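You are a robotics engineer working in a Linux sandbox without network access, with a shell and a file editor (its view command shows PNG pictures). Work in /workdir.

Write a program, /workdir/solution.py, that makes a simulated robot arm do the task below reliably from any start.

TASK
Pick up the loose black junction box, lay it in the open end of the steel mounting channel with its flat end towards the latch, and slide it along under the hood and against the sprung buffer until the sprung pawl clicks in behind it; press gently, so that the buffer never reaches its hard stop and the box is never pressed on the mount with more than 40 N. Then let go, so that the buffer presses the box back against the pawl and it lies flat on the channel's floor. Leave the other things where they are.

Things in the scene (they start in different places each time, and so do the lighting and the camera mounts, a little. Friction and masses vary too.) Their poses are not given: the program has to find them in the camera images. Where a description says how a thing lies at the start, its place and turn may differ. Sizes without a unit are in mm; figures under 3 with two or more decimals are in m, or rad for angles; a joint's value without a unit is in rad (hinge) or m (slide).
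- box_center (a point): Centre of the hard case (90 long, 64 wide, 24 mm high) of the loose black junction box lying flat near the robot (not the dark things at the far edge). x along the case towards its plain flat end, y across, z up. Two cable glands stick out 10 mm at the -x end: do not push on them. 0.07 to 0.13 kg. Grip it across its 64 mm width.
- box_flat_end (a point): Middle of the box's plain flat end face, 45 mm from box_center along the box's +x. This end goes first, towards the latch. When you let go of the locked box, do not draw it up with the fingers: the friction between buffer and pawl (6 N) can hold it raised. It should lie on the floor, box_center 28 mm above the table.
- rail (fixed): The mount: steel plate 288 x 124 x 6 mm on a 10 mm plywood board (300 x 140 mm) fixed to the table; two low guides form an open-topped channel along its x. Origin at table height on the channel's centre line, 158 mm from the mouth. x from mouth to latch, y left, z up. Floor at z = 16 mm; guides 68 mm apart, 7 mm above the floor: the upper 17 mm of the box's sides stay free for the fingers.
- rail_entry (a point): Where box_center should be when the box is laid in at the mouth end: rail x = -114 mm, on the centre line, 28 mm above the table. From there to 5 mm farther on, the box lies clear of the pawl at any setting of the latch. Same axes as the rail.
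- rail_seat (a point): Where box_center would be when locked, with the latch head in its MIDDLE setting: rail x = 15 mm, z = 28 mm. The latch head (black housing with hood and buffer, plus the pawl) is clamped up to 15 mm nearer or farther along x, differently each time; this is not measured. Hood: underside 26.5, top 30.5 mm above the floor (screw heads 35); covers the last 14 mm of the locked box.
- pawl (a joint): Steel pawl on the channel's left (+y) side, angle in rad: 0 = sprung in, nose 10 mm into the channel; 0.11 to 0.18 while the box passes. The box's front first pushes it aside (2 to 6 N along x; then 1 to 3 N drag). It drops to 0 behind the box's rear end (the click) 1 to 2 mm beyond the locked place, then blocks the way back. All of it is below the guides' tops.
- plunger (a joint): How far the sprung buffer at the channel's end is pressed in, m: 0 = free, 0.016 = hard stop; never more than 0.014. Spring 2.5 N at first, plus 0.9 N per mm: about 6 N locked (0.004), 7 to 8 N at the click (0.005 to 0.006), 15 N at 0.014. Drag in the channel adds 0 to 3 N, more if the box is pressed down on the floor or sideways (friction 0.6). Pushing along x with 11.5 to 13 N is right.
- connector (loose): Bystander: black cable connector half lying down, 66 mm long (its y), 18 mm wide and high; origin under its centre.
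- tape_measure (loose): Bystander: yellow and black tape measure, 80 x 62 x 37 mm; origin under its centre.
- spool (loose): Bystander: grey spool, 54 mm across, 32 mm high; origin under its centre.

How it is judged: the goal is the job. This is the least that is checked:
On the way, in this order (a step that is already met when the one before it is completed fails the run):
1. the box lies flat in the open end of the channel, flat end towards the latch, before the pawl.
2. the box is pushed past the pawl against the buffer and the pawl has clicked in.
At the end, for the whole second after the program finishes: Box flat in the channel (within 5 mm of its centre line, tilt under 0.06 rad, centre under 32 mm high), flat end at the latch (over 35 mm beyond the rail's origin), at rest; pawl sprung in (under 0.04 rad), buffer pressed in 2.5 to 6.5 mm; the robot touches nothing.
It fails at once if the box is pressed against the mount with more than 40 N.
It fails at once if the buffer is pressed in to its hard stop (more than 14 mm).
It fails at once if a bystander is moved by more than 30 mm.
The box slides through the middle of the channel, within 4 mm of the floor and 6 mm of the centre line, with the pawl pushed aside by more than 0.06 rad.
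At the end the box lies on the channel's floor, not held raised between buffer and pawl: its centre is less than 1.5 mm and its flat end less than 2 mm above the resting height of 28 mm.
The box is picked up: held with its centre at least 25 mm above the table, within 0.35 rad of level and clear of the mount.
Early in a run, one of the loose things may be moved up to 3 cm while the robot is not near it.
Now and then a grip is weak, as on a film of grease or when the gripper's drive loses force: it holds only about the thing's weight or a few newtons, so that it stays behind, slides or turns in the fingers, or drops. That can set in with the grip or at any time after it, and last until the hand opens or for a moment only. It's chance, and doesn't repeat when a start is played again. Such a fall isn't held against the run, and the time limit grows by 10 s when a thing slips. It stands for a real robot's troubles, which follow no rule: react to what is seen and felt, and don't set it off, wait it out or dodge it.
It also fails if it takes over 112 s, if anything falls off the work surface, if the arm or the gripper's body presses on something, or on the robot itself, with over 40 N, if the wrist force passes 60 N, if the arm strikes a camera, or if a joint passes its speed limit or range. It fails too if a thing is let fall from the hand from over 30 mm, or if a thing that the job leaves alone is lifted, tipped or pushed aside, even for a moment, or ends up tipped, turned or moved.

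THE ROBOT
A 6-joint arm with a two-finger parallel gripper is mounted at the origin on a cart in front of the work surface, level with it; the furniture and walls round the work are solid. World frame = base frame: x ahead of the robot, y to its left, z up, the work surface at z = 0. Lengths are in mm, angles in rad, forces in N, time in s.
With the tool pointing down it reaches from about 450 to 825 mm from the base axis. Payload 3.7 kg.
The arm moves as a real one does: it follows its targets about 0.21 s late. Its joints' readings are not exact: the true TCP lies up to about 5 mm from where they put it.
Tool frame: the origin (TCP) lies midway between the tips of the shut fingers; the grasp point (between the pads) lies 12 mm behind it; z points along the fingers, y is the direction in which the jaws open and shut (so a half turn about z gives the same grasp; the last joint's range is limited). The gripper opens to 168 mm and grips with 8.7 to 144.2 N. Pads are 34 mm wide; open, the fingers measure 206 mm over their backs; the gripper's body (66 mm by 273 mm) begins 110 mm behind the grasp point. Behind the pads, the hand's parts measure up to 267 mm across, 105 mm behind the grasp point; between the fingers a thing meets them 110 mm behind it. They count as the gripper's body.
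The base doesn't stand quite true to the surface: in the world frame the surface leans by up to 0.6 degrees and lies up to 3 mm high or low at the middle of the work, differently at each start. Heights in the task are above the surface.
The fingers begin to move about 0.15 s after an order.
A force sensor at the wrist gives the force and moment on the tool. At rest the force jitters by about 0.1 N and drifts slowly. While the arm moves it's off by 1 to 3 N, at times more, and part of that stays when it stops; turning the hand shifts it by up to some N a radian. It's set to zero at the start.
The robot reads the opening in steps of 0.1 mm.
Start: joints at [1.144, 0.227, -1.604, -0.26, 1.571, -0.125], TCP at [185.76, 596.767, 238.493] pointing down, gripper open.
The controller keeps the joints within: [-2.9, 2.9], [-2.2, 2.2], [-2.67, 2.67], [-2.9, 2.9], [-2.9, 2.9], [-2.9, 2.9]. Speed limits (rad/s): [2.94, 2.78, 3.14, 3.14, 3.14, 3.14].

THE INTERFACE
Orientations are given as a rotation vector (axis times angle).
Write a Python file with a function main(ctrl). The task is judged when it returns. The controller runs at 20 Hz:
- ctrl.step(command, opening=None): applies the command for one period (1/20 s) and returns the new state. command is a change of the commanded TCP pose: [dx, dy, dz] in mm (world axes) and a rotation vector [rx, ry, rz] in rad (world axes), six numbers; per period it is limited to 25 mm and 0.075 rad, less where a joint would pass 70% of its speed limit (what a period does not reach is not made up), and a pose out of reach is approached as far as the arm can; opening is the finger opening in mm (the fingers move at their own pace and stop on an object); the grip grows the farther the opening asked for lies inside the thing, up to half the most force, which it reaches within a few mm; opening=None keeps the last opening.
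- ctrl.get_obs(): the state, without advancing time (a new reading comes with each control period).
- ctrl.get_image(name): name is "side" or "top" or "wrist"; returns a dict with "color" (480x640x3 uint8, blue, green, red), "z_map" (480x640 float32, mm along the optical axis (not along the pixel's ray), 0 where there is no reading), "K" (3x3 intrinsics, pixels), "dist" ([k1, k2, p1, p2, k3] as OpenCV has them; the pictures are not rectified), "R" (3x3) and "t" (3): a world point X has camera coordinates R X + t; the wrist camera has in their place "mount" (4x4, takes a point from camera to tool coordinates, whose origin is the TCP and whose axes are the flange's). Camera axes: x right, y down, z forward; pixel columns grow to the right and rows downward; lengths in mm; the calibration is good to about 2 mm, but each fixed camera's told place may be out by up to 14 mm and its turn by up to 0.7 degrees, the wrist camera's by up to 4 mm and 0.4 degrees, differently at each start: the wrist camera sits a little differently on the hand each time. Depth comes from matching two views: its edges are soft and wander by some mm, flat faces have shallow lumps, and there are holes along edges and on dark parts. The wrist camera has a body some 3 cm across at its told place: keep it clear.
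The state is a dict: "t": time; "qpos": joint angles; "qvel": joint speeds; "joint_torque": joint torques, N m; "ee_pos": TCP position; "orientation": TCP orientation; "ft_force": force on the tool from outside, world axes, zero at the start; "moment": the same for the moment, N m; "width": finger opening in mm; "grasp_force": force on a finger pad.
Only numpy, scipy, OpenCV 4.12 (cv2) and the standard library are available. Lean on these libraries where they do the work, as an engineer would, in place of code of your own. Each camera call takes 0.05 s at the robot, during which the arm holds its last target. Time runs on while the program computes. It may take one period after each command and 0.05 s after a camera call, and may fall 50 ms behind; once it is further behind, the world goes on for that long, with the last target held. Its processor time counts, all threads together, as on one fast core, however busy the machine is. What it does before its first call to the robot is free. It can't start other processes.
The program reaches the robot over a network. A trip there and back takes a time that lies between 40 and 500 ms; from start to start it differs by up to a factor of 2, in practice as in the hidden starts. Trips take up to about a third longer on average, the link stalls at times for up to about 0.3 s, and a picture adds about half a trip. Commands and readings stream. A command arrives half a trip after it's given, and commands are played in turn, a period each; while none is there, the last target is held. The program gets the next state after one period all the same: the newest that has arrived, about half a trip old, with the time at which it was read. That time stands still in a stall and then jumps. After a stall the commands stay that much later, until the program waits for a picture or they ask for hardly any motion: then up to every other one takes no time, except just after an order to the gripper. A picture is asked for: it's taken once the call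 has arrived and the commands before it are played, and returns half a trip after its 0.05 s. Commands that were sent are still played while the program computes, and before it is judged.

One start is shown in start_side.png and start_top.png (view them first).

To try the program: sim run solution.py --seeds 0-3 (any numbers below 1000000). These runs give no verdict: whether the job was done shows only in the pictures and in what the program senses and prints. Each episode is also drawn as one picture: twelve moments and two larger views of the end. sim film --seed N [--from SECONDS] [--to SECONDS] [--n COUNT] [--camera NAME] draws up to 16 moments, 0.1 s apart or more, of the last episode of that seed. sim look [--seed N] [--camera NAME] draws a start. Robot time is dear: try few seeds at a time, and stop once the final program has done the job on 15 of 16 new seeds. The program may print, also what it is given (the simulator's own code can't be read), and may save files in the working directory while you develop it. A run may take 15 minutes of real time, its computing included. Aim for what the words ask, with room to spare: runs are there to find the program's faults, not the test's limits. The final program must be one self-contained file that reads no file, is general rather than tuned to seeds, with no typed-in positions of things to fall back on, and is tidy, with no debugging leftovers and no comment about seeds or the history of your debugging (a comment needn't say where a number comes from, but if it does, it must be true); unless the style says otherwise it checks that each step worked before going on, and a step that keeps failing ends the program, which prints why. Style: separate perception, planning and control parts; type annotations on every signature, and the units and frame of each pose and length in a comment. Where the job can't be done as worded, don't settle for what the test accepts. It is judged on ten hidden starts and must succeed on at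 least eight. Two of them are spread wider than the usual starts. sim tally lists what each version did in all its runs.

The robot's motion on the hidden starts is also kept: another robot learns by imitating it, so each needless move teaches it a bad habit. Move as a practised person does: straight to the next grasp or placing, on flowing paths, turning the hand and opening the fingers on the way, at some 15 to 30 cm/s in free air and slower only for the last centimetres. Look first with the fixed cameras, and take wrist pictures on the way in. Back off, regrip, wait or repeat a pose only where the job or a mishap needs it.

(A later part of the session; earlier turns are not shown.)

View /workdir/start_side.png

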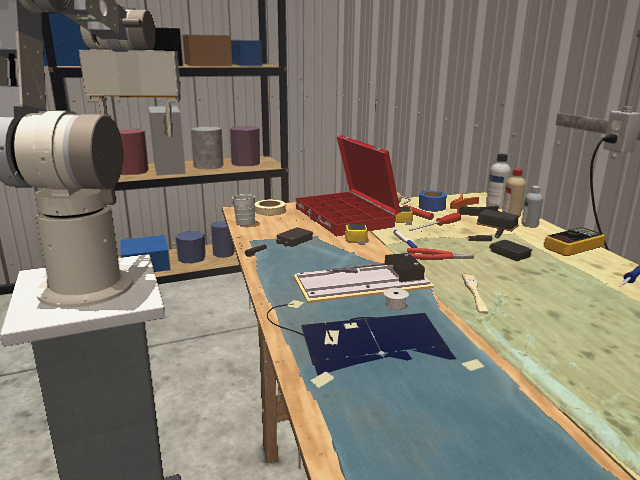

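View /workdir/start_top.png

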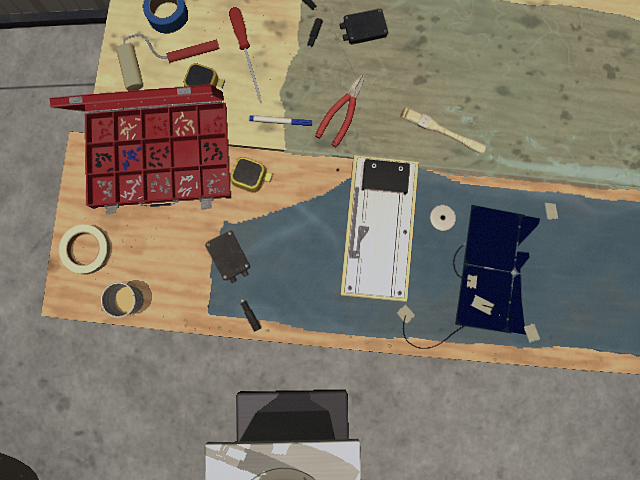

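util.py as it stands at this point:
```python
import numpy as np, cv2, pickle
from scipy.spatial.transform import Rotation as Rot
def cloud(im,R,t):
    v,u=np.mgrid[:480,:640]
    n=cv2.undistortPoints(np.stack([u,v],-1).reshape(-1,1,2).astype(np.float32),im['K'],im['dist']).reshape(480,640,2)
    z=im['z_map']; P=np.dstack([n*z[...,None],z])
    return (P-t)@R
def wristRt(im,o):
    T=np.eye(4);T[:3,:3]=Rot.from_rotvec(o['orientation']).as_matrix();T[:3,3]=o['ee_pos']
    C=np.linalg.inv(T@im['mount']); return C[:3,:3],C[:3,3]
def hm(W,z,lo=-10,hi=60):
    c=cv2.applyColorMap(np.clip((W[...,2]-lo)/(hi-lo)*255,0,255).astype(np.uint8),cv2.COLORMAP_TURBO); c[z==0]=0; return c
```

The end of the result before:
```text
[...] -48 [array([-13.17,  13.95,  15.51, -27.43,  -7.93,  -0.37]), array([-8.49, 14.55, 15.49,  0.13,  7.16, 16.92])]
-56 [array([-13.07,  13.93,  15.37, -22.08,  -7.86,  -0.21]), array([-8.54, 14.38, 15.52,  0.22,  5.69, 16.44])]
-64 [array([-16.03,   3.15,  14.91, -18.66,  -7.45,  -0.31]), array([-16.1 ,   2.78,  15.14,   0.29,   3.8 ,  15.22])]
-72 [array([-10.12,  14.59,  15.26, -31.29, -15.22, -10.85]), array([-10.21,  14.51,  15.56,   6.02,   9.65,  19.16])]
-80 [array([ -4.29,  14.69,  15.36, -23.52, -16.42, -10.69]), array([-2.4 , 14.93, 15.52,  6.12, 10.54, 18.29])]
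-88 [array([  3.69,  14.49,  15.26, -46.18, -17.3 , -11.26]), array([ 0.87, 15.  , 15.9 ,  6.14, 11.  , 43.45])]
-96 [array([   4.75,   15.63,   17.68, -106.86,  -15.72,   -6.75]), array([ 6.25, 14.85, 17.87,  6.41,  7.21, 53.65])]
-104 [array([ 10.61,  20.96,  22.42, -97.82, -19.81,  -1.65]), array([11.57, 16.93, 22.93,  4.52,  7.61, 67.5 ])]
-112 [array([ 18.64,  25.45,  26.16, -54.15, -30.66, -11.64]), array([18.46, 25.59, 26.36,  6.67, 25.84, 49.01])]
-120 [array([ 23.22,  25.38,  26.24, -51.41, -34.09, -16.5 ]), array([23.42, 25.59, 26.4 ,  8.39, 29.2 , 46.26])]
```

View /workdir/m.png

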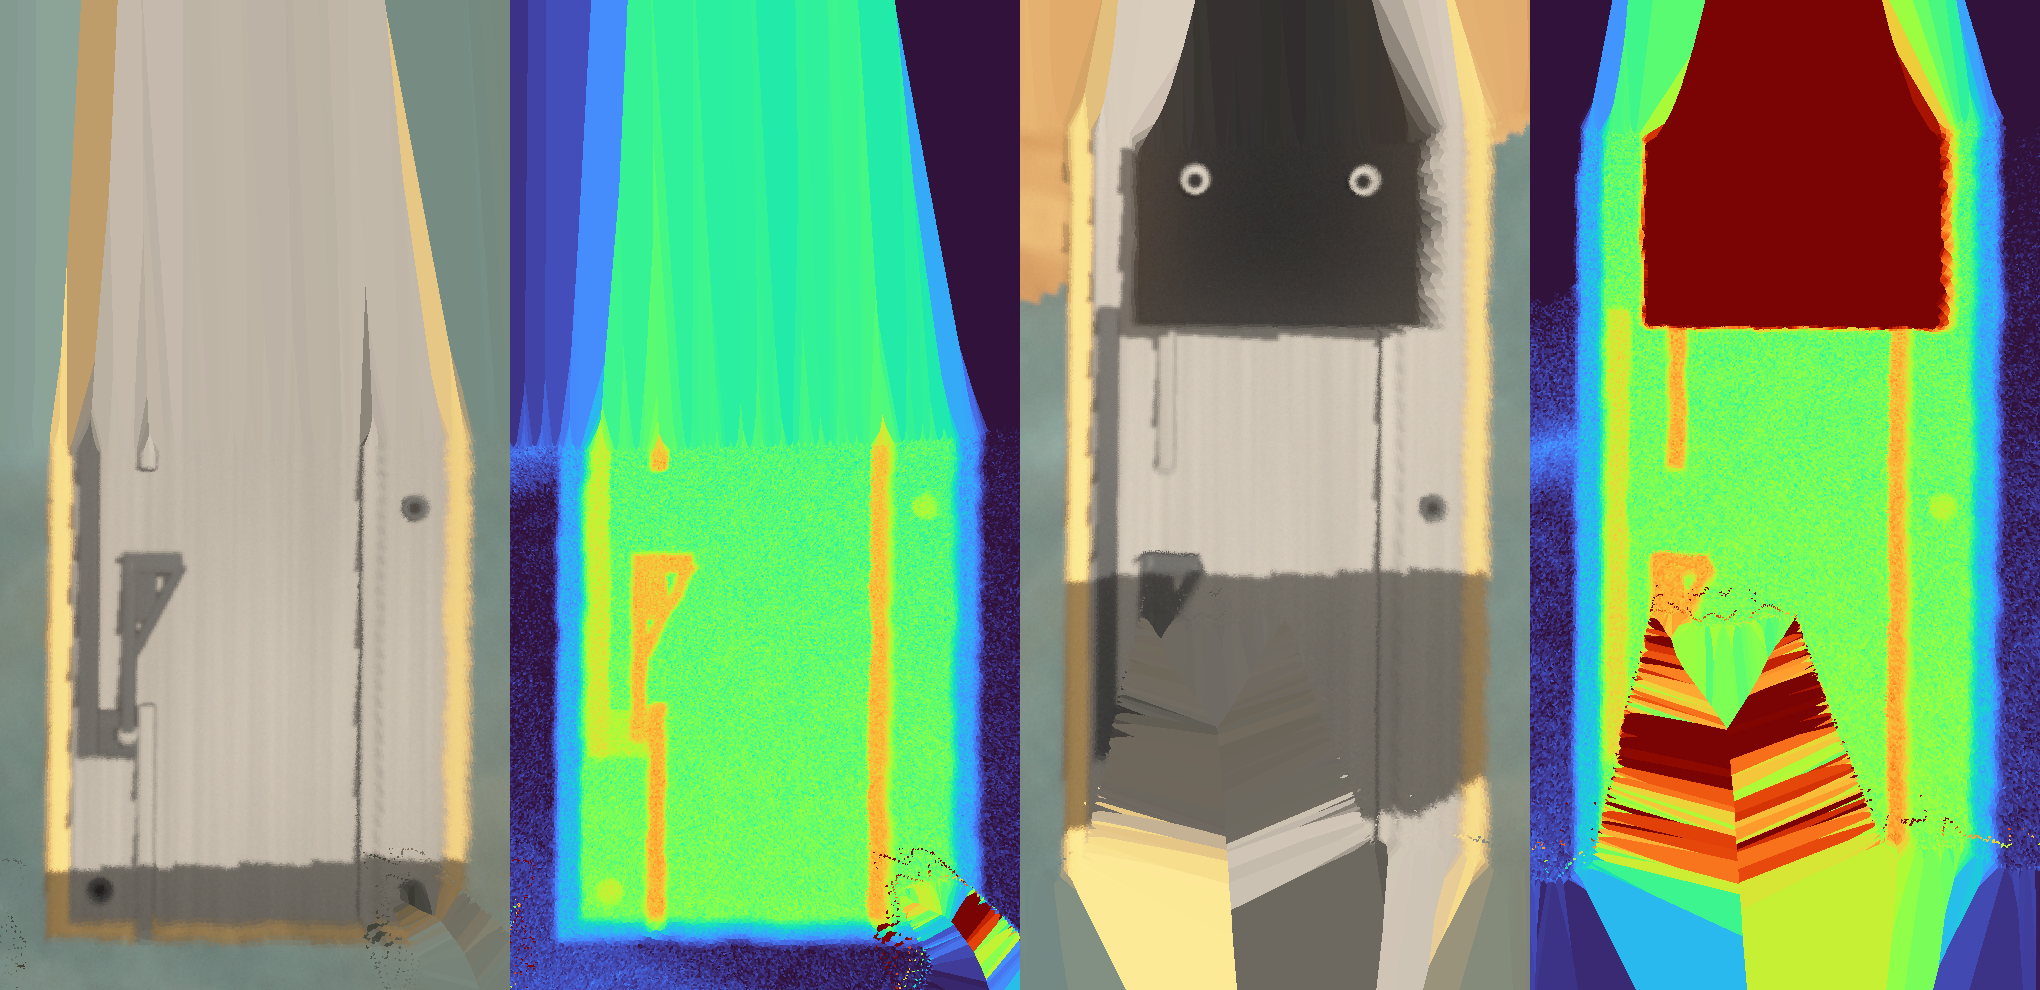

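```bash
cd /workdir; cat > a2.py <<'E'
from util import *
log,pics=pickle.load(open('data/p1.pkl','rb'))
im,o=pics[0];C=np.linalg.inv(im['mount']);W=cloud(im,C[:3,:3],C[:3,3]);k=(im['z_map']>0)&(W[...,2]<12);P=W[k]
a=np.zeros((1000,1700,3),np.uint8)
for sel,col in ((abs(P[:,1])<30,(0,255,0)),((abs(P[:,1]+2.4)>57)&(abs(P[:,1]+2.4)<65),(0,200,255))):
    q=P[sel];a[np.clip((q[:,2]+185)*5,0,999).astype(int),np.clip((q[:,0]+30)*5,0,499).astype(int)]=col
q=P[P[:,0]>10];a[np.clip((q[:,2]+185)*5,0,999).astype(int),np.clip(1100+q[:,1]*5,500,1699).astype(int)]=cv2.applyColorMap(np.clip((q[:,0]-10)*8,0,255).astype(np.uint8),cv2.COLORMAP_TURBO)[:,0]
a[925,::4]=255;a[::4,235]=255
cv2.imwrite('m.png',a)
for c in (205,455):
  for r in range(264,284): print(r,im['color'][r,c],W[r,c].round(1))
E
python3 a2.py
```

View /workdir/m.png

```text
264 [ 82  94 101] [-25.1 -96.5 116. ]
265 [ 88  98 104] [-24.6 -95.6 112.3]
266 [ 90 101 109] [-25.  -95.3 111.1]
267 [ 90 101 110] [-25.  -94.8 108.9]
268 [ 88  99 107] [-22.5 -92.5 100.1]
269 [ 85  95 103] [  96.5   -6.4 -219. ]
270 [83 95 99] [  96.5   -6.4 -219. ]
271 [74 87 88] [ 10.1 -67.8   8.2]
272 [68 87 83] [ 13.3 -65.2  -1.8]
273 [64 85 80] [ 13.7 -64.5  -4.2]
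274 [65 84 80] [ 14.1 -63.9  -6.6]
275 [64 83 80] [ 13.7 -63.9  -6.9]
276 [66 84 82] [ 14.2 -63.3  -9.4]
277 [64 82 78] [ 13.8 -63.2  -9.6]
278 [61 79 76] [ 13.9 -62.8 -11.4]
279 [59 75 71] [ 13.6 -62.7 -11.9]
280 [57 70 69] [ 13.7 -62.3 -13.4]
281 [57 73 70] [ 13.9 -61.9 -15.2]
282 [53 67 64] [ 13.7 -61.7 -15.8]
283 [56 71 68] [ 13.8 -61.3 -17.4]
264 [133 144 125] [-35.6 105.5 145. ]
265 [132 144 123] [-36.7 105.7 145.4]
266 [131 142 123] [-37.1 105.4 144.1]
267 [131 143 129] [-38.  105.5 144.2]
268 [128 141 131] [-37.  103.9 138.9]
269 [119 133 126] [  96.5   -6.4 -219. ]
270 [101 118 115] [  96.5   -6.4 -219. ]
271 [ 85 103 100] [  96.5   -6.4 -219. ]
272 [75 92 88] [10.8 62.8  4.9]
273 [72 91 87] [13.3 60.4 -3.1]
274 [72 89 85] [13.9 59.6 -5.9]
275 [74 90 86] [14.  59.1 -7.6]
276 [71 86 83] [13.9 58.8 -8.6]
277 [72 90 85] [13.5 58.8 -8.9]
278 [70 89 85] [ 14.   58.  -11.5]
279 [73 90 84] [ 14.2  57.5 -13.4]
280 [71 86 82] [ 14.4  57.  -15. ]
281 [67 81 78] [ 13.8  57.1 -14.9]
282 [64 79 75] [ 14.2  56.5 -17. ]
283 [63 78 74] [ 13.8  56.4 -17.4]
```

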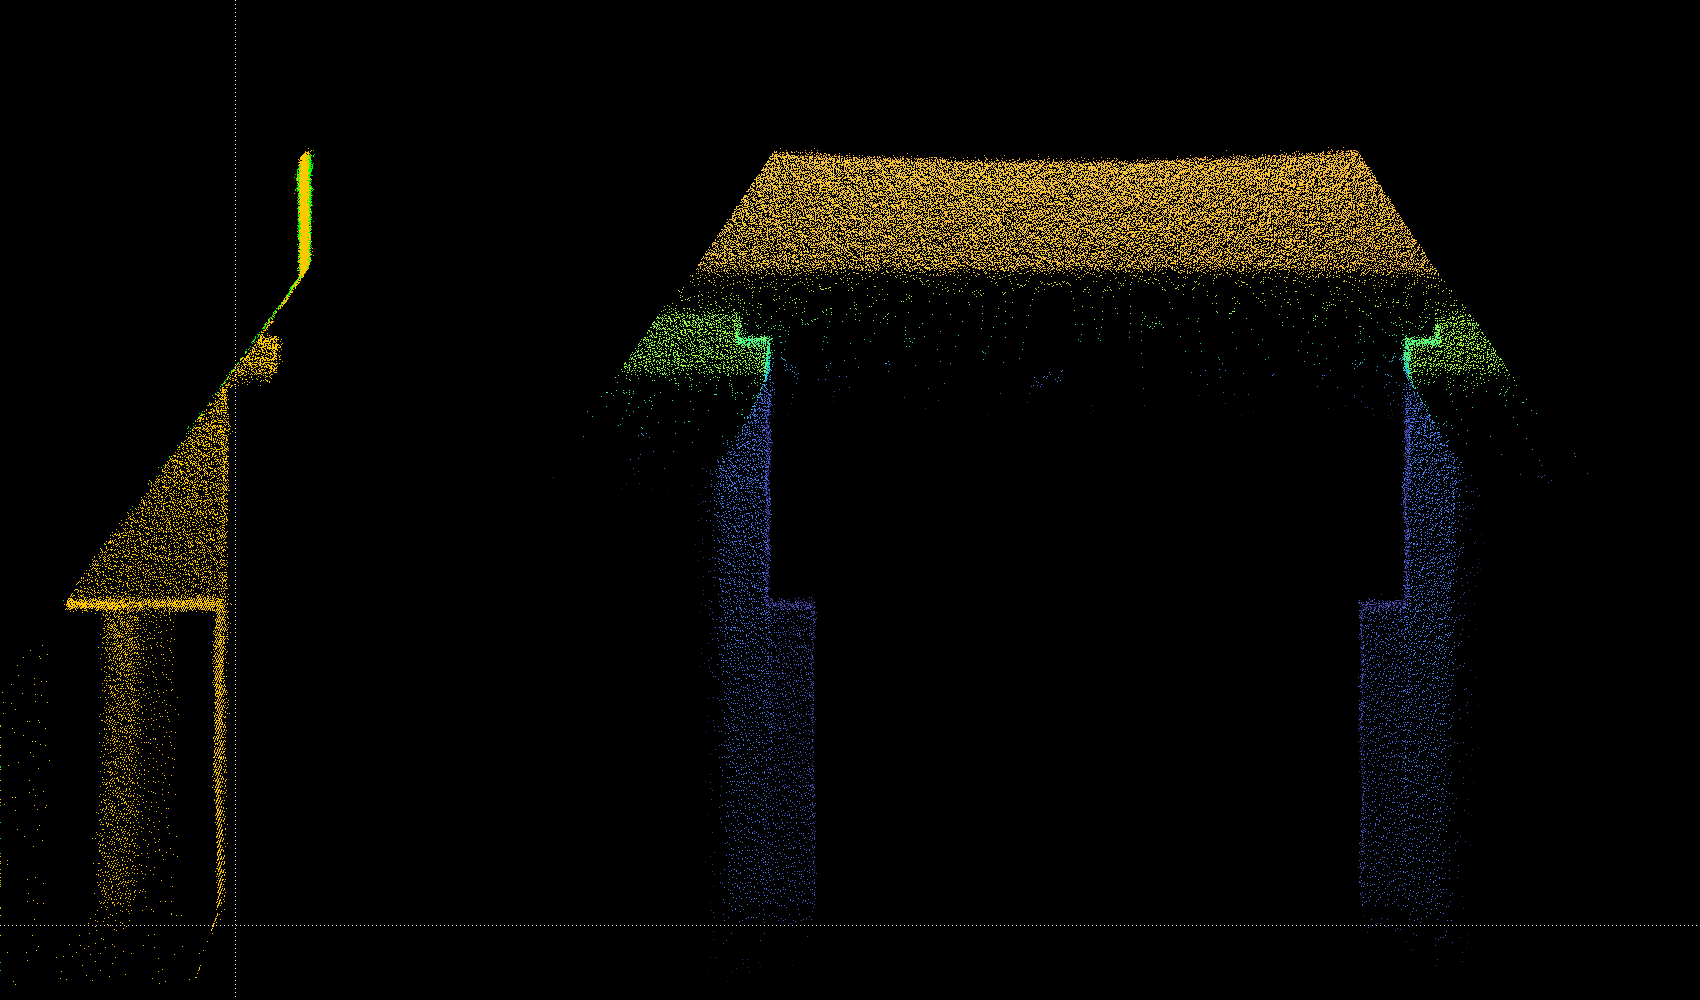

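```bash
cd /workdir; cat > part1.py <<'E'
"""Lay the junction box in the mounting channel and slide it home until the pawl locks it.

Lengths are in mm, angles in rad, forces in N and times in s. A pose is a 4x4 matrix that takes
points from a thing's own frame to the world frame, unless its comment names another frame.
  box frame:  origin at the centre of the case, x towards the flat end, z up
  rail frame: origin at table height on the channel's centre line, x towards the latch, z up
  tool frame: origin at the TCP, z along the fingers, y along the jaws' travel
"""
from __future__ import annotations

from dataclasses import dataclass
from typing import Any, Callable

import cv2
import numpy as np
from scipy import ndimage
from scipy.interpolate import BPoly
from scipy.optimize import least_squares
from scipy.spatial.transform import Rotation

Array = np.ndarray

# ---------------------------------------------------------------------------------------------
# Geometry
# ---------------------------------------------------------------------------------------------

BOX_HALF = np.array([45.0, 32.0, 12.0])  # mm, box frame: half the size of the case
FLOOR_Z = 16.0       # mm, rail frame: the channel's floor
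REST_Z = 28.0        # mm, rail frame: centre of a box that lies on the floor
ENTRY_X = -112.0     # mm, rail frame: box centre as it is laid in
SEAT_X = 15.0        # mm, rail frame: locked box centre, latch in its middle setting
PAD_FRONT_X = 17.0   # mm, tool frame: the pads' faces towards the wrist camera
PAD_TOP_Z = -64.0    # mm, tool frame: the pads' upper ends
FINGER_THICK = 19.0  # mm, along tool y
WORK_AREA = np.array([[330.0, -520.0], [880.0, 520.0]])  # mm, world: least and greatest x, y


class Mishap(Exception):
    """A step did not work; the message says why."""


def make_pose(position: Any, yaw: float = 0.0, pitch: float = 0.0, roll: float = 0.0) -> Array:
    """Pose from a position (mm) and z-y-x Euler angles (rad), both in the parent frame."""
    pose = np.eye(4)
    pose[:3, :3] = Rotation.from_euler("ZYX", [yaw, pitch, roll]).as_matrix()
    pose[:3, 3] = position
    return pose


def euler(pose: Array) -> Array:
    """Yaw, pitch and roll (rad) of a pose in its parent frame."""
    return Rotation.from_matrix(pose[:3, :3]).as_euler("ZYX")


def tilt(pose: Array) -> float:
    """Angle (rad) between the z axes of a pose and of its parent frame."""
    return float(np.arccos(np.clip(pose[2, 2], -1.0, 1.0)))


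def shifted(pose: Array, offset: Any) -> Array:
    """The pose moved by an offset (mm) given in its parent frame."""
    return make_pose(offset) @ pose


def to_parent(pose: Array, points: Any) -> Array:
    """Points (mm) in the pose's own frame, expressed in its parent frame."""
    return np.asarray(points) @ pose[:3, :3].T + pose[:3, 3]


def to_local(pose: Array, points: Any) -> Array:
    """Points (mm) in the pose's parent frame, expressed in its own frame."""
    return (np.asarray(points) - pose[:3, 3]) @ pose[:3, :3]


def relative(frame: Array, pose: Array) -> Array:
    """The pose expressed in another frame; both are given in the same parent frame."""
    return np.linalg.inv(frame) @ pose


@dataclass
class Rail:
    pose: Array   # rail frame in the world, mm
    latch: float  # mm along rail x: the latch head's distance from its middle setting

    @property
    def seat_x(self) -> float:
        """Centre of the locked box: mm, rail frame."""
        return SEAT_X + self.latch


# ---------------------------------------------------------------------------------------------
# Perception
# ---------------------------------------------------------------------------------------------

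@dataclass
class View:
    """A picture with a world point for every pixel."""
    grey: Array    # brightest colour channel
    points: Array  # mm, world; where there is no depth, that of the nearest pixel is used
    valid: Array   # True where depth was read
    hand: Array    # True where the picture shows the gripper
    eye: Array     # mm, world: the camera's centre


def back_project(image: dict[str, Any], stride: int) -> tuple[Array, Array]:
    """Points (mm, camera frame) of every stride-th pixel, and where the depth was read."""
    depth = image["z_map"][::stride, ::stride]
    valid = depth > 0
    nearest = ndimage.distance_transform_edt(~valid, return_distances=False, return_indices=True)
    depth = depth[tuple(nearest)]
    intrinsics = np.diag([1 / stride, 1 / stride, 1.0]) @ image["K"]
    u, v = cv2.initInverseRectificationMap(intrinsics, image["dist"], None, np.eye(3),
                                           depth.shape[::-1], cv2.CV_32FC1)
    return np.dstack([u * depth, v * depth, depth]), valid


def fixed_view(image: dict[str, Any]) -> View:
    """View of a fixed camera."""
    points, valid = back_project(image, 1)
    camera = np.eye(4)  # camera frame in the world, mm
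    camera[:3, :3], camera[:3, 3] = image["R"].T, -image["R"].T @ image["t"]
    return View(image["color"].max(axis=2), to_parent(camera, points), valid,
                np.zeros_like(valid), camera[:3, 3])


def wrist_view(image: dict[str, Any], tool: Array, width: float) -> View:
    """View of the wrist camera, given the tool's pose (mm, world) and the opening (mm)."""
    points, valid = back_project(image, 2)
    points = to_parent(image["mount"], points)  # mm, tool frame
    error = mount_error(points[valid], width)
    points -= error
    x, y, z = np.moveaxis(points, 2, 0)
    fingers = (z < 1) & (abs(x) < PAD_FRONT_X + 3) & (abs(y) > width / 2 - 0.5)
    return View(image["color"][::2, ::2].max(axis=2), to_parent(tool, points), valid,
                fingers | (z < -45), to_parent(tool, image["mount"][:3, 3] - error))


def mount_error(points: Array, width: float) -> Array:
    """How far (mm, tool frame) the finger pads appear from where they really are.

    points: mm, tool frame by the told mount; width: the opening, mm.
    """
    x, y, z = points[(points[:, 2] < -25) & (points[:, 2] > -75) & (abs(points[:, 0]) < 25)].T
    error = np.zeros(3)
    for reach in (6.0, 2.5):
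        depth = abs(y - error[1]) - width / 2  # mm into a pad from its gripping face
        in_pad, below_top = abs(depth - 4.5) < 2.5, z < PAD_TOP_Z + error[2] + reach
        faces = (abs(depth) < reach) & ~below_top & (abs(x - error[0]) < 9)
        left, right = y[faces & (y > 0)], y[faces & (y < 0)]
        if min(len(left), len(right)) < 20:
            raise Mishap("the wrist camera does not see the fingers")
        error[1] = (np.median(left) + np.median(right)) / 2
        front = x[in_pad & ~below_top & (x > PAD_FRONT_X + error[0] - reach)]
        top = z[in_pad & below_top & (abs(x - error[0]) < 9)]
        if min(len(front), len(top)) >= 20:
            error[0], error[2] = np.median(front) - PAD_FRONT_X, np.median(top) - PAD_TOP_Z
    return error


def fit_plane(points: Array, tolerance: float) -> Array:
    """Frame (mm) whose xy plane fits the points (mm), ignoring those beyond about the tolerance."""
    centre = np.median(points, axis=0)
    design = np.c_[points[:, :2] - centre[:2], np.ones(len(points))]
    weight = np.ones(len(points))
    for _ in range(6):
        weighted = design.T * weight
        plane = np.linalg.solve(weighted @ design, weighted @ points[:, 2])
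        weight = 1 / (1 + ((design @ plane - points[:, 2]) / tolerance) ** 2) ** 2
    pitch = -np.arctan(plane[0])
    return make_pose([*centre[:2], plane[2]], 0.0, pitch, np.arctan(plane[1] * np.cos(pitch)))


def in_work_area(points: Array) -> Array:
    """Which points (mm, world) lie over the part of the table that the arm reaches."""
    return ((points[..., :2] > WORK_AREA[0]) & (points[..., :2] < WORK_AREA[1])).all(axis=-1)


def find_table(view: View) -> Array:
    """Frame (mm, world) whose xy plane is the table's surface."""
    points = view.points[::4, ::4][view.valid[::4, ::4]]
    return fit_plane(points[in_work_area(points) & (abs(points[:, 2]) < 30)], 4.0)


def plan_image(points: Array, values: Array, low: Array, high: Array,
               cell: float) -> tuple[Array, Array]:
    """Mean value per cell (mm) seen from above, rows along x, and which cells hold a point.

    points, and the corners low and high: mm, in the same frame.
    """
    shape = np.ceil((high - low) / cell).astype(int)
    index = np.floor((points[:, :2] - low) / cell).astype(int)
    inside = ((index >= 0) & (index < shape)).all(axis=1)
    flat = np.ravel_multi_index(index[inside].T, shape)
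    count = np.bincount(flat, minlength=shape.prod()).reshape(shape)
    total = np.bincount(flat, values[inside], shape.prod()).reshape(shape)
    return (total / np.maximum(count, 1)).astype(np.float32), (count > 0).astype(np.float32)


def view_offset(top: View, wrist: View) -> Array:
    """How far (mm, world) the wrist camera sees the table's markings from where the top one does."""
    cell, half, margin = 3.0, 150.0, 45.0  # mm
    clear = wrist.valid & ~wrist.hand & (abs(wrist.points[..., 2]) < 15)
    centre = np.median(wrist.points[clear][:, :2], axis=0)
    patch, mask = plan_image(wrist.points[clear], wrist.grey[clear], centre - half, centre + half, cell)
    low = centre - half - margin
    field, _ = plan_image(top.points.reshape(-1, 3), top.grey.ravel(), low, centre + half + margin, cell)
    score = np.nan_to_num(cv2.matchTemplate(field, patch, cv2.TM_CCOEFF_NORMED, mask=mask))
    best = np.unravel_index(score.argmax(), score.shape)
    return np.r_[margin - np.array(best) * cell, 0.0] if score.max() > 0.5 else np.zeros(3)


class RailModel:
    """Height of the mount above the table, blurred as a camera's depth is."""
    LOW = np.array([-200.0, -100.0])  # mm, rail frame: corner of the maps
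    CELL = 0.5                        # mm
    GROUND = 6.0                      # mm: anything lower, such as the cloth, counts as table
    # Blocks as (x from, x to, y from, y to, top): mm, rail frame, latch in its middle setting.
    FIXED = [(-164, 136, -70, 70, 10), (-158, 130, -62, 62, 16), (-160, 80, -40, -34, 23),
             (-160, -85, 34, 40, 23), (-7, 80, 34, 40, 23), (-23, -16, -57, -50, 18.5)]
    LATCH = [(-98, 52, 50, 58, 20), (-98, -82, 40, 58, 20), (-93, -30, 40, 45, 22.5),
             (46, 108, -48, 48, 46.5)]
    PAWL_NOSE = [(-30, 40), (-30, 24), (-35, 24), (-65, 40)]  # mm, rail frame; 22.5 high

    def __init__(self, blur: float) -> None:
        """blur: mm."""
        x, y = np.mgrid[self.LOW[0]:-self.LOW[0]:self.CELL, self.LOW[1]:-self.LOW[1]:self.CELL]
        self.layers = []
        for blocks, base in ((self.FIXED, self.GROUND), (self.LATCH, FLOOR_Z)):
            layer = np.full(x.shape, base, np.float32)
            for x0, x1, y0, y1, top in blocks:
                cover = (np.clip(np.minimum(x - x0, x1 - x) / self.CELL + 0.5, 0, 1)
                         * np.clip(np.minimum(y - y0, y1 - y) / self.CELL + 0.5, 0, 1))
                layer += cover * (top - layer)
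            self.layers.append(layer)
        nose = (np.array(self.PAWL_NOSE) - self.LOW) / self.CELL
        cv2.fillConvexPoly(self.layers[1], nose[:, ::-1].astype(np.int32), 22.5)
        self.layers = [cv2.GaussianBlur(layer, (0, 0), blur / self.CELL) for layer in self.layers]

    def height(self, points: Array, latch: float) -> Array:
        """Height (mm) at the x and y of points (mm, rail frame) for a latch setting (mm)."""
        fixed, head = (ndimage.map_coordinates(layer, ((points[:, :2] - self.LOW - (dx, 0)) / self.CELL).T,
                                               output=float, order=1, mode="nearest")
                       for layer, dx in zip(self.layers, (0.0, latch)))
        return np.minimum(fixed + head - FLOOR_Z, np.maximum(head, 23.0))

    def fit(self, points: Array, guess: Rail, noise: float, latch_weight: float) -> tuple[Rail, float]:
        """The rail that best fits points (mm, world), and the share of points that agree with it.

        noise: of the heights, mm; latch_weight: how strongly the guess holds the latch setting.
        """
        local = to_local(guess.pose, points)
        local = local[(abs(local[:, 0] + 14) < 160) & (abs(local[:, 1]) < 80)]
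        if len(local) < 500:
            raise Mishap("the mount is not in view")
        local = local[::len(local) // 6000 + 1]

        def residuals(p: Array) -> Array:
            moved = to_local(make_pose(p[:3], *p[3:6] / 100), local)
            misfit = np.maximum(moved[:, 2], self.GROUND) - self.height(moved, guess.latch + p[6])
            return np.r_[misfit, np.full(20, latch_weight * p[6] / 20)]

        found = least_squares(residuals, np.zeros(7), loss="soft_l1", f_scale=noise,
                              ftol=1e-4, max_nfev=15)
        pose = guess.pose @ make_pose(found.x[:3], *found.x[3:6] / 100)
        return Rail(pose, guess.latch + found.x[6]), float(np.mean(abs(found.fun) < 2.5 * noise))


COARSE_RAIL = RailModel(3.0)
FINE_RAIL = RailModel(1.0)


def match_rail(points: Array, frame: Array, low: Array, high: Array, cell: float,
               yaws: Array, latch: float) -> Array:
    """Rail pose (mm, world) whose height map best matches points (mm, world).

    The search runs in `frame`, whose xy plane is the table: over the yaws (rad) and over the places,
    a cell (mm) apart, that keep the mount between the corners low and high (mm).
    """
    local = to_local(frame, points)
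    heights, seen = plan_image(local, np.clip(local[:, 2], RailModel.GROUND, 55), low, high, cell)
    half = round(180 / cell)
    grid = np.c_[np.mgrid[-half:half + 1, -half:half + 1].reshape(2, -1).T * cell,
                 np.zeros((2 * half + 1) ** 2)]
    best_cost, best = np.inf, frame
    for yaw in yaws:
        at = to_local(make_pose([0, 0, 0], yaw), grid)
        model = COARSE_RAIL.height(at, latch).reshape(2 * half + 1, -1).astype(np.float32)
        mask = ((abs(at[:, 0] + 14) < 162) & (abs(at[:, 1]) < 82)).reshape(model.shape).astype(np.float32)
        squares, product, model_squares, count = (
            cv2.matchTemplate(field, kernel * mask, cv2.TM_CCORR)
            for field, kernel in ((heights ** 2, 1), (heights, model), (seen, model ** 2), (seen, 1)))
        cost = (squares - 2 * product + model_squares) / np.maximum(count, 1)
        cost[count < 0.6 * count.max()] = np.inf
        if cost.min() < best_cost:
            index = np.array(np.unravel_index(cost.argmin(), cost.shape))
            best_cost, best = cost.min(), frame @ make_pose([*(low + (index + half + 0.5) * cell), 0], yaw)
    return best


def find_rail(view: View, table: Array) -> Rail:
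    """Search the work area of a fixed camera's view for the mount."""
    points = view.points[view.valid]
    level = table @ make_pose(-table[:3, 3] * (1, 1, 0))  # the table's plane, under the world's origin
    pose = match_rail(points, level, WORK_AREA[0] - 180, WORK_AREA[1] + 150, 10.0,
                      np.arange(-np.pi, np.pi, 0.15), 0.0)
    rail, _ = COARSE_RAIL.fit(points, Rail(pose, 0.0), 2.5, 0.0)
    rail, agreeing = COARSE_RAIL.fit(points, rail, 2.5, 0.0)
    if agreeing < 0.7:
        raise Mishap("the top camera does not show the mount")
    return rail


def refine_rail(view: View, guess: Rail, box: Array) -> Rail:
    """Measure the mount in a wrist view, leaving out the hand and the box (pose in mm, world)."""
    on_box = (abs(to_local(box, view.points)) < BOX_HALF + (12, 2, 3)).all(axis=2)
    hidden = cv2.dilate((on_box | view.hand).astype(np.uint8), np.ones((7, 7), np.uint8)) > 0
    points = view.points[view.valid & ~hidden]
    local = to_local(guess.pose, points)
    floor = local[(abs(local[:, 1]) < 45) & (abs(local[:, 0] + 60) < 80), 2]
    if len(floor) < 200:
        raise Mishap("the channel is not in view")
    frame = guess.pose @ make_pose([0, 0, np.median(floor) - FLOOR_Z])
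    reach = np.full(2, 180.0 + 27.0)  # mm: the model's half size and the search radius
    pose = match_rail(points, frame, -reach, reach, 3.0, np.zeros(1), guess.latch)
    rail, agreeing = FINE_RAIL.fit(points, Rail(pose, guess.latch), 0.8, 10.0)
    if agreeing < 0.75:
        raise Mishap("the wrist picture does not match the mount")
    return rail


def find_box(view: View, table_z: float, near: Array, smoothing: float) -> Array:
    """Pose (mm, world) of the dark case closest to a point `near` (mm, world).

    table_z: height of the table, mm, world; smoothing: of the depth, pixels.
    """
    points = cv2.GaussianBlur(view.points.astype(np.float32), (0, 0), smoothing)
    normal = np.cross(*np.gradient(points, axis=(0, 1)))  # its length is the pixel's area, mm^2
    area = np.linalg.norm(normal, axis=2)
    above_table = points[..., 2] - table_z
    dark = view.grey < 0.7 * np.percentile(view.grey, 75)
    facing_up = abs(normal[..., 2]) > 0.75 * area
    tops = (dark & facing_up & ~view.hand & (above_table > 14) & (above_table < 110)
            & in_work_area(points))
    labels, _ = ndimage.label(ndimage.binary_opening(tops, iterations=2))
    areas = np.bincount(labels.ravel(), area.ravel())
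    faces = [labels == label for label in np.flatnonzero((areas > 1500) & (areas < 8000)) if label]
    faces.sort(key=lambda face: np.linalg.norm(points[face].mean(axis=0)[:2] - near[:2]))
    for face in faces:
        box = fit_box(view, points, face)
        if box is not None:
            return box
    raise Mishap("the box is not in view")


def fit_box(view: View, points: Array, face: Array) -> Array | None:
    """Pose (mm, world) of the box whose lid holds the pixels `face`; None if it is another thing.

    points: the view's smoothed points, mm, world.
    """
    plane = fit_plane(points[face], 1.0)
    local = to_local(plane, points)
    scatter = float(np.median(abs(local[face][:, 2])))  # mm
    lid = (abs(local[..., 2]) < 2.5 + 3 * scatter) & ndimage.binary_dilation(face, iterations=4)
    lid = ndimage.binary_fill_holes(lid)
    covered = ndimage.binary_dilation((local[..., 2] > 3 + 4 * scatter) | view.hand, iterations=4,
                                      border_value=1)
    eye = to_local(plane, view.eye)
    on_plane = eye[:2] + (local[..., :2] - eye[:2]) * eye[2] / (eye[2] - local[..., 2:])
    rim = on_plane[lid & ~ndimage.binary_erosion(lid) & ~covered]  # mm, in the plane
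    if len(rim) < 30:
        return None
    centre, _, degrees = cv2.minAreaRect(on_plane[lid].astype(np.float32))

    def residuals(p: Array) -> Array:
        corner = 4.0  # mm, radius
        flat = to_local(make_pose([p[0], p[1], 0], p[2] / 50), np.c_[rim, np.zeros(len(rim))])
        beyond = abs(flat[:, :2]) - (BOX_HALF[:2] - corner)
        return (np.linalg.norm(np.maximum(beyond, 0), axis=1) + np.minimum(beyond.max(axis=1), 0)
                - corner - p[3])

    found = min((least_squares(residuals, [*centre, 50 * (np.radians(degrees) + turn), 0.0],
                               loss="soft_l1", ftol=1e-4, max_nfev=20) for turn in (0, np.pi / 2)),
                key=lambda result: result.cost)
    if abs(found.x[3]) > 3 + scatter or np.median(abs(found.fun)) > 1 + scatter:
        return None
    box = plane @ make_pose([*found.x[:2], -BOX_HALF[2]], found.x[2] / 50)
    return box


def gland_side(view: View, box: Array) -> float:
    """Evidence that the glands are at the -x end of a box pose (mm, world): from -1 to 1."""
    x, y, z = np.moveaxis(to_local(box, view.points), 2, 0)
    lid = view.grey[(abs(x) < 40) & (abs(y) < 27) & (z > 6)]
    gland = (view.grey < np.percentile(lid, 60)) & (abs(z + 1) < 10)
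    shares = [gland[zone].mean() if zone.any() else 0.0 for zone in
              ((abs(x - end) < 4) & (abs(abs(y) - 14) < 5) & (z < 15) for end in (-51, 51))]
    return float(shares[0] - shares[1])


def pawl_is_in(view: View, rail: Rail) -> bool | None:
    """Whether the pawl's nose stands in the channel; None if that place is hidden."""
    x, y, z = to_local(rail.pose, view.points[view.valid]).T
    behind_box = x - (rail.seat_x - BOX_HALF[0])  # mm
    nose = z[(abs(behind_box + 9) < 5) & (abs(y - 31) < 2) & (z < 28)]
    floor = z[(abs(behind_box + 25) < 8) & (abs(y) < 20) & (z < 28)]
    if min(len(nose), len(floor)) < 5:
        return None
    return bool(np.median(nose) - np.median(floor) > 3.0)
E
cat > t1.py <<'E'
from part1 import *
import pickle,time
cv2.setNumThreads(1)
np.set_printoptions(precision=3,suppress=True,linewidth=200)
def T(f,*a):
    t=time.process_time();r=f(*a);print('   ',f.__name__,round(time.process_time()-t,3));return r
def sh(p): return np.r_[p[:3,3],euler(p)]
d=pickle.load(open('data/p0_0.pkl','rb'));top=T(fixed_view,d['top']);tb=T(find_table,top);print(sh(tb))
rail=T(find_rail,top,tb);print(sh(rail.pose),rail.latch)
b=T(find_box,top,tb[2,3],np.zeros(3),1.5);print(sh(b),gland_side(top,b))
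log,pics=pickle.load(open('data/p1.pkl','rb'))
for i,(im,o) in enumerate(pics[:5]):
    tool=np.eye(4);tool[:3,:3]=Rotation.from_rotvec(o['orientation']).as_matrix();tool[:3,3]=o['ee_pos']
    v=T(wrist_view,im,tool,o['width']);print(to_local(tool,v.eye)-im['mount'][:3,3])
    if i<2:
        b=T(find_box,v,0,b[:3,3],.7);print(sh(b),gland_side(v,b));off=T(view_offset,top,v);print(off)
    else:
        r=T(refine_rail,v,Rail(shifted(rail.pose,off),rail.latch),b);print(sh(r.pose),r.latch,pawl_is_in(v,r))
E
OMP_NUM_THREADS=1 python3 t1.py
```

```text
    fixed_view 0.17
    find_table 0.005
[600.821 -48.2    -5.317   0.      0.01    0.007]
    find_rail 0.298
[581.78  -66.511  -8.408   0.08    0.011   0.006] -5.05535785936876
Traceback (most recent call last):
  File "/workdir/t1.py", line 10, in <module>
    b=T(find_box,top,tb[2,3],np.zeros(3),1.5);print(sh(b),gland_side(top,b))
  File "/workdir/t1.py", line 6, in T
    t=time.process_time();r=f(*a);print('   ',f.__name__,round(time.process_time()-t,3));return r
                            ~^^^^
  File "/workdir/part1.py", line 352, in find_box
    raise Mishap("the box is not in view")
part1.Mishap: the box is not in view
```

```bash
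cd /workdir; cat > t2.py <<'E'
from part1 import *
import pickle,time
d=pickle.load(open('data/p0_0.pkl','rb'));im=d['top'];view=fixed_view(im)
t=time.process_time();ndimage.distance_transform_edt(im['z_map']==0, return_distances=False, return_indices=True);print(time.process_time()-t)
t=time.process_time();cv2.initInverseRectificationMap(im['K'], im["dist"], None, np.eye(3),(640,480), cv2.CV_32FC1);print(time.process_time()-t)
points = cv2.GaussianBlur(view.points.astype(np.float32), (0, 0), 1.5)
normal = np.cross(*np.gradient(points, axis=(0, 1)));area = np.linalg.norm(normal, axis=2)
dark = view.grey < 0.7 * np.percentile(view.grey, 75);up=abs(normal[..., 2]) > 0.75 * area
print(np.percentile(view.grey,75),view.grey[258,193])
tops=dark&up&(points[...,2]>9)&(points[...,2]<105)&in_work_area(points)
labels, _ = ndimage.label(ndimage.binary_opening(tops, iterations=2))
areas = np.bincount(labels.ravel(), area.ravel());print(areas.round(),labels[258,193])
import part1
ls=part1.least_squares
def L(*a,**k):
    r=ls(*a,**k);print(r.x,r.cost,np.median(abs(r.fun)),len(r.fun),r.nfev);return r
part1.least_squares=L
print(fit_box(view,points,labels==labels[258,193]))
E
OMP_NUM_THREADS=1 python3 t2.py
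```

```text
0.019148418999999972
0.06814564400000012
168.0 64
[5.799444e+06 2.295000e+03 3.714000e+03 5.700000e+01 4.311000e+03
 4.870000e+02 3.070000e+02] 4
[ 2.64253313 21.41514655 76.50146021  4.83578322] 690.3430644924332 1.1373968621570754 121 11
[  0.33544705  -0.66446265 153.25929505  -5.07848822] 88.57172080582404 0.9757965293657529 121 9
None
```

```bash
cd /workdir; python3 - <<'E'
s=open('part1.py').read()
s=s.replace('''    eye: Array     # mm, world: the camera's centre
''','''    eye: Array     # mm, world: the camera's centre
    noise: float   # mm: scatter of the depth
''')
s=s.replace("np.zeros_like(valid), camera[:3, 3])","np.zeros_like(valid), camera[:3, 3], 2.5)")
s=s.replace('''image["mount"][:3, 3] - error))''','''image["mount"][:3, 3] - error), 0.8)''')
s=s.replace("near: Array, smoothing: float) -> Array:","near: Array) -> Array:").replace("mm, world; smoothing: of the depth, pixels.","mm, world.")
s=s.replace("(0, 0), smoothing)","(0, 0), 0.4 + 0.4 * view.noise)")
s=s.replace('''    scatter = float(np.median(abs(local[face][:, 2])))  # mm
    lid = (abs(local[..., 2]) < 2.5 + 3 * scatter)''','''    lid = (abs(local[..., 2]) < 1 + 3 * view.noise)''')
s=s.replace("> 3 + 4 * scatter)","> 1 + 3 * view.noise)")
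s=s.replace("abs(found.x[3]) > 3 + scatter or np.median(abs(found.fun)) > 1 + scatter","abs(found.x[3]) > 2.5 + view.noise or np.median(abs(found.fun)) > 0.8 + 0.5 * view.noise")
s=s.replace('''    box = plane @ make_pose([*found.x[:2], -BOX_HALF[2]], found.x[2] / 50)
    return box
''','''    return plane @ make_pose([*found.x[:2], -BOX_HALF[2]], found.x[2] / 50)
''')
s=s.replace("Rail(pose, 0.0), 2.5, 0.0)","Rail(pose, 0.0), view.noise, 0.0)").replace("rail, 2.5, 0.0)","rail, view.noise, 0.0)").replace("guess.latch), 0.8, 10.0)","guess.latch), view.noise, 10.0)")
open('part1.py','w').write(s)
E
sed -i 's/,1.5);/);/; s/,.7);/);/' t1.py
sed -i 's/^def sh/import part1\nls=part1.least_squares\ndef L(*a,**k):\n    r=ls(*a,**k);print("      ls",r.x,round(r.cost),np.median(abs(r.fun)).round(2),len(r.fun),r.nfev);return r\npart1.least_squares=L\ndef sh/' t1.py
OMP_NUM_THREADS=1 python3 t1.py
```

```text
    fixed_view 0.093
    find_table 0.004
[600.821 -48.2    -5.317   0.      0.01    0.007]
      ls [ 6.738 -1.703 -3.197  7.333  0.138 -0.004 -4.894] 15526 1.69 5697 7
      ls [ 0.07   0.108  0.032 -0.164 -0.033 -0.168 -0.161] 15741 1.68 5678 3
    find_rail 0.201
[581.78  -66.511  -8.408   0.08    0.011   0.006] -5.05535785936876
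      ls [ 2.465 20.312 76.512  7.179] 798 1.79 128 10
      ls [ -0.055  -1.062 153.671  -2.364] 103 0.95 128 7
    find_box 0.324
[505.52  204.197   6.844   3.073  -0.018  -0.025] -0.5405405405405406
    wrist_view 0.033
[ 3.375  2.241 -0.12 ]
      ls [ -2.053 -24.605  76.972   8.964] 1116 1.72 175 12
      ls [ -1.256  -0.088 155.856  -2.855] 40 0.45 175 9
    find_box 0.045
[520.862 187.003  15.08    3.117  -0.006  -0.005] -1.0
    view_offset 0.053
[0. 0. 0.]
    wrist_view 0.033
[ 3.281  2.123 -0.064]
      ls [-1.027 24.829 77.532  9.905] 1469 1.71 223 13
      ls [ -1.49   -0.167 155.657  -2.263] 49 0.46 223 7
    find_box 0.052
[520.701 187.139  14.574   3.113  -0.007  -0.004] -1.0
    view_offset 0.045
[0. 0. 0.]
    wrist_view 0.033
[ 3.173  2.12  -0.015]
      ls [-1.542 -1.932  0.252 -0.853 -0.514 -0.499  0.065] 1264 0.49 4772 6
    refine_rail 0.109
[592.547 -87.21    2.546   0.072   0.006   0.001] -4.990509910946223 True
    wrist_view 0.036
[ 3.315  2.163 -0.172]
      ls [-1.69  -1.607  0.204 -0.624 -0.404 -0.428 -0.268] 1253 0.46 4924 5
    refine_rail 0.098
[592.363 -86.894   1.68    0.074   0.007   0.001] -5.322983691257069 True
    wrist_view 0.038
[3.194 2.181 0.005]
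      ls [-1.306  1.29   0.313 -0.227 -0.439 -0.494 -0.24 ] 1340 0.44 5480 5
    refine_rail 0.103
[592.759 -86.968   2.092   0.078   0.006   0.001] -5.295233227567588 True
```

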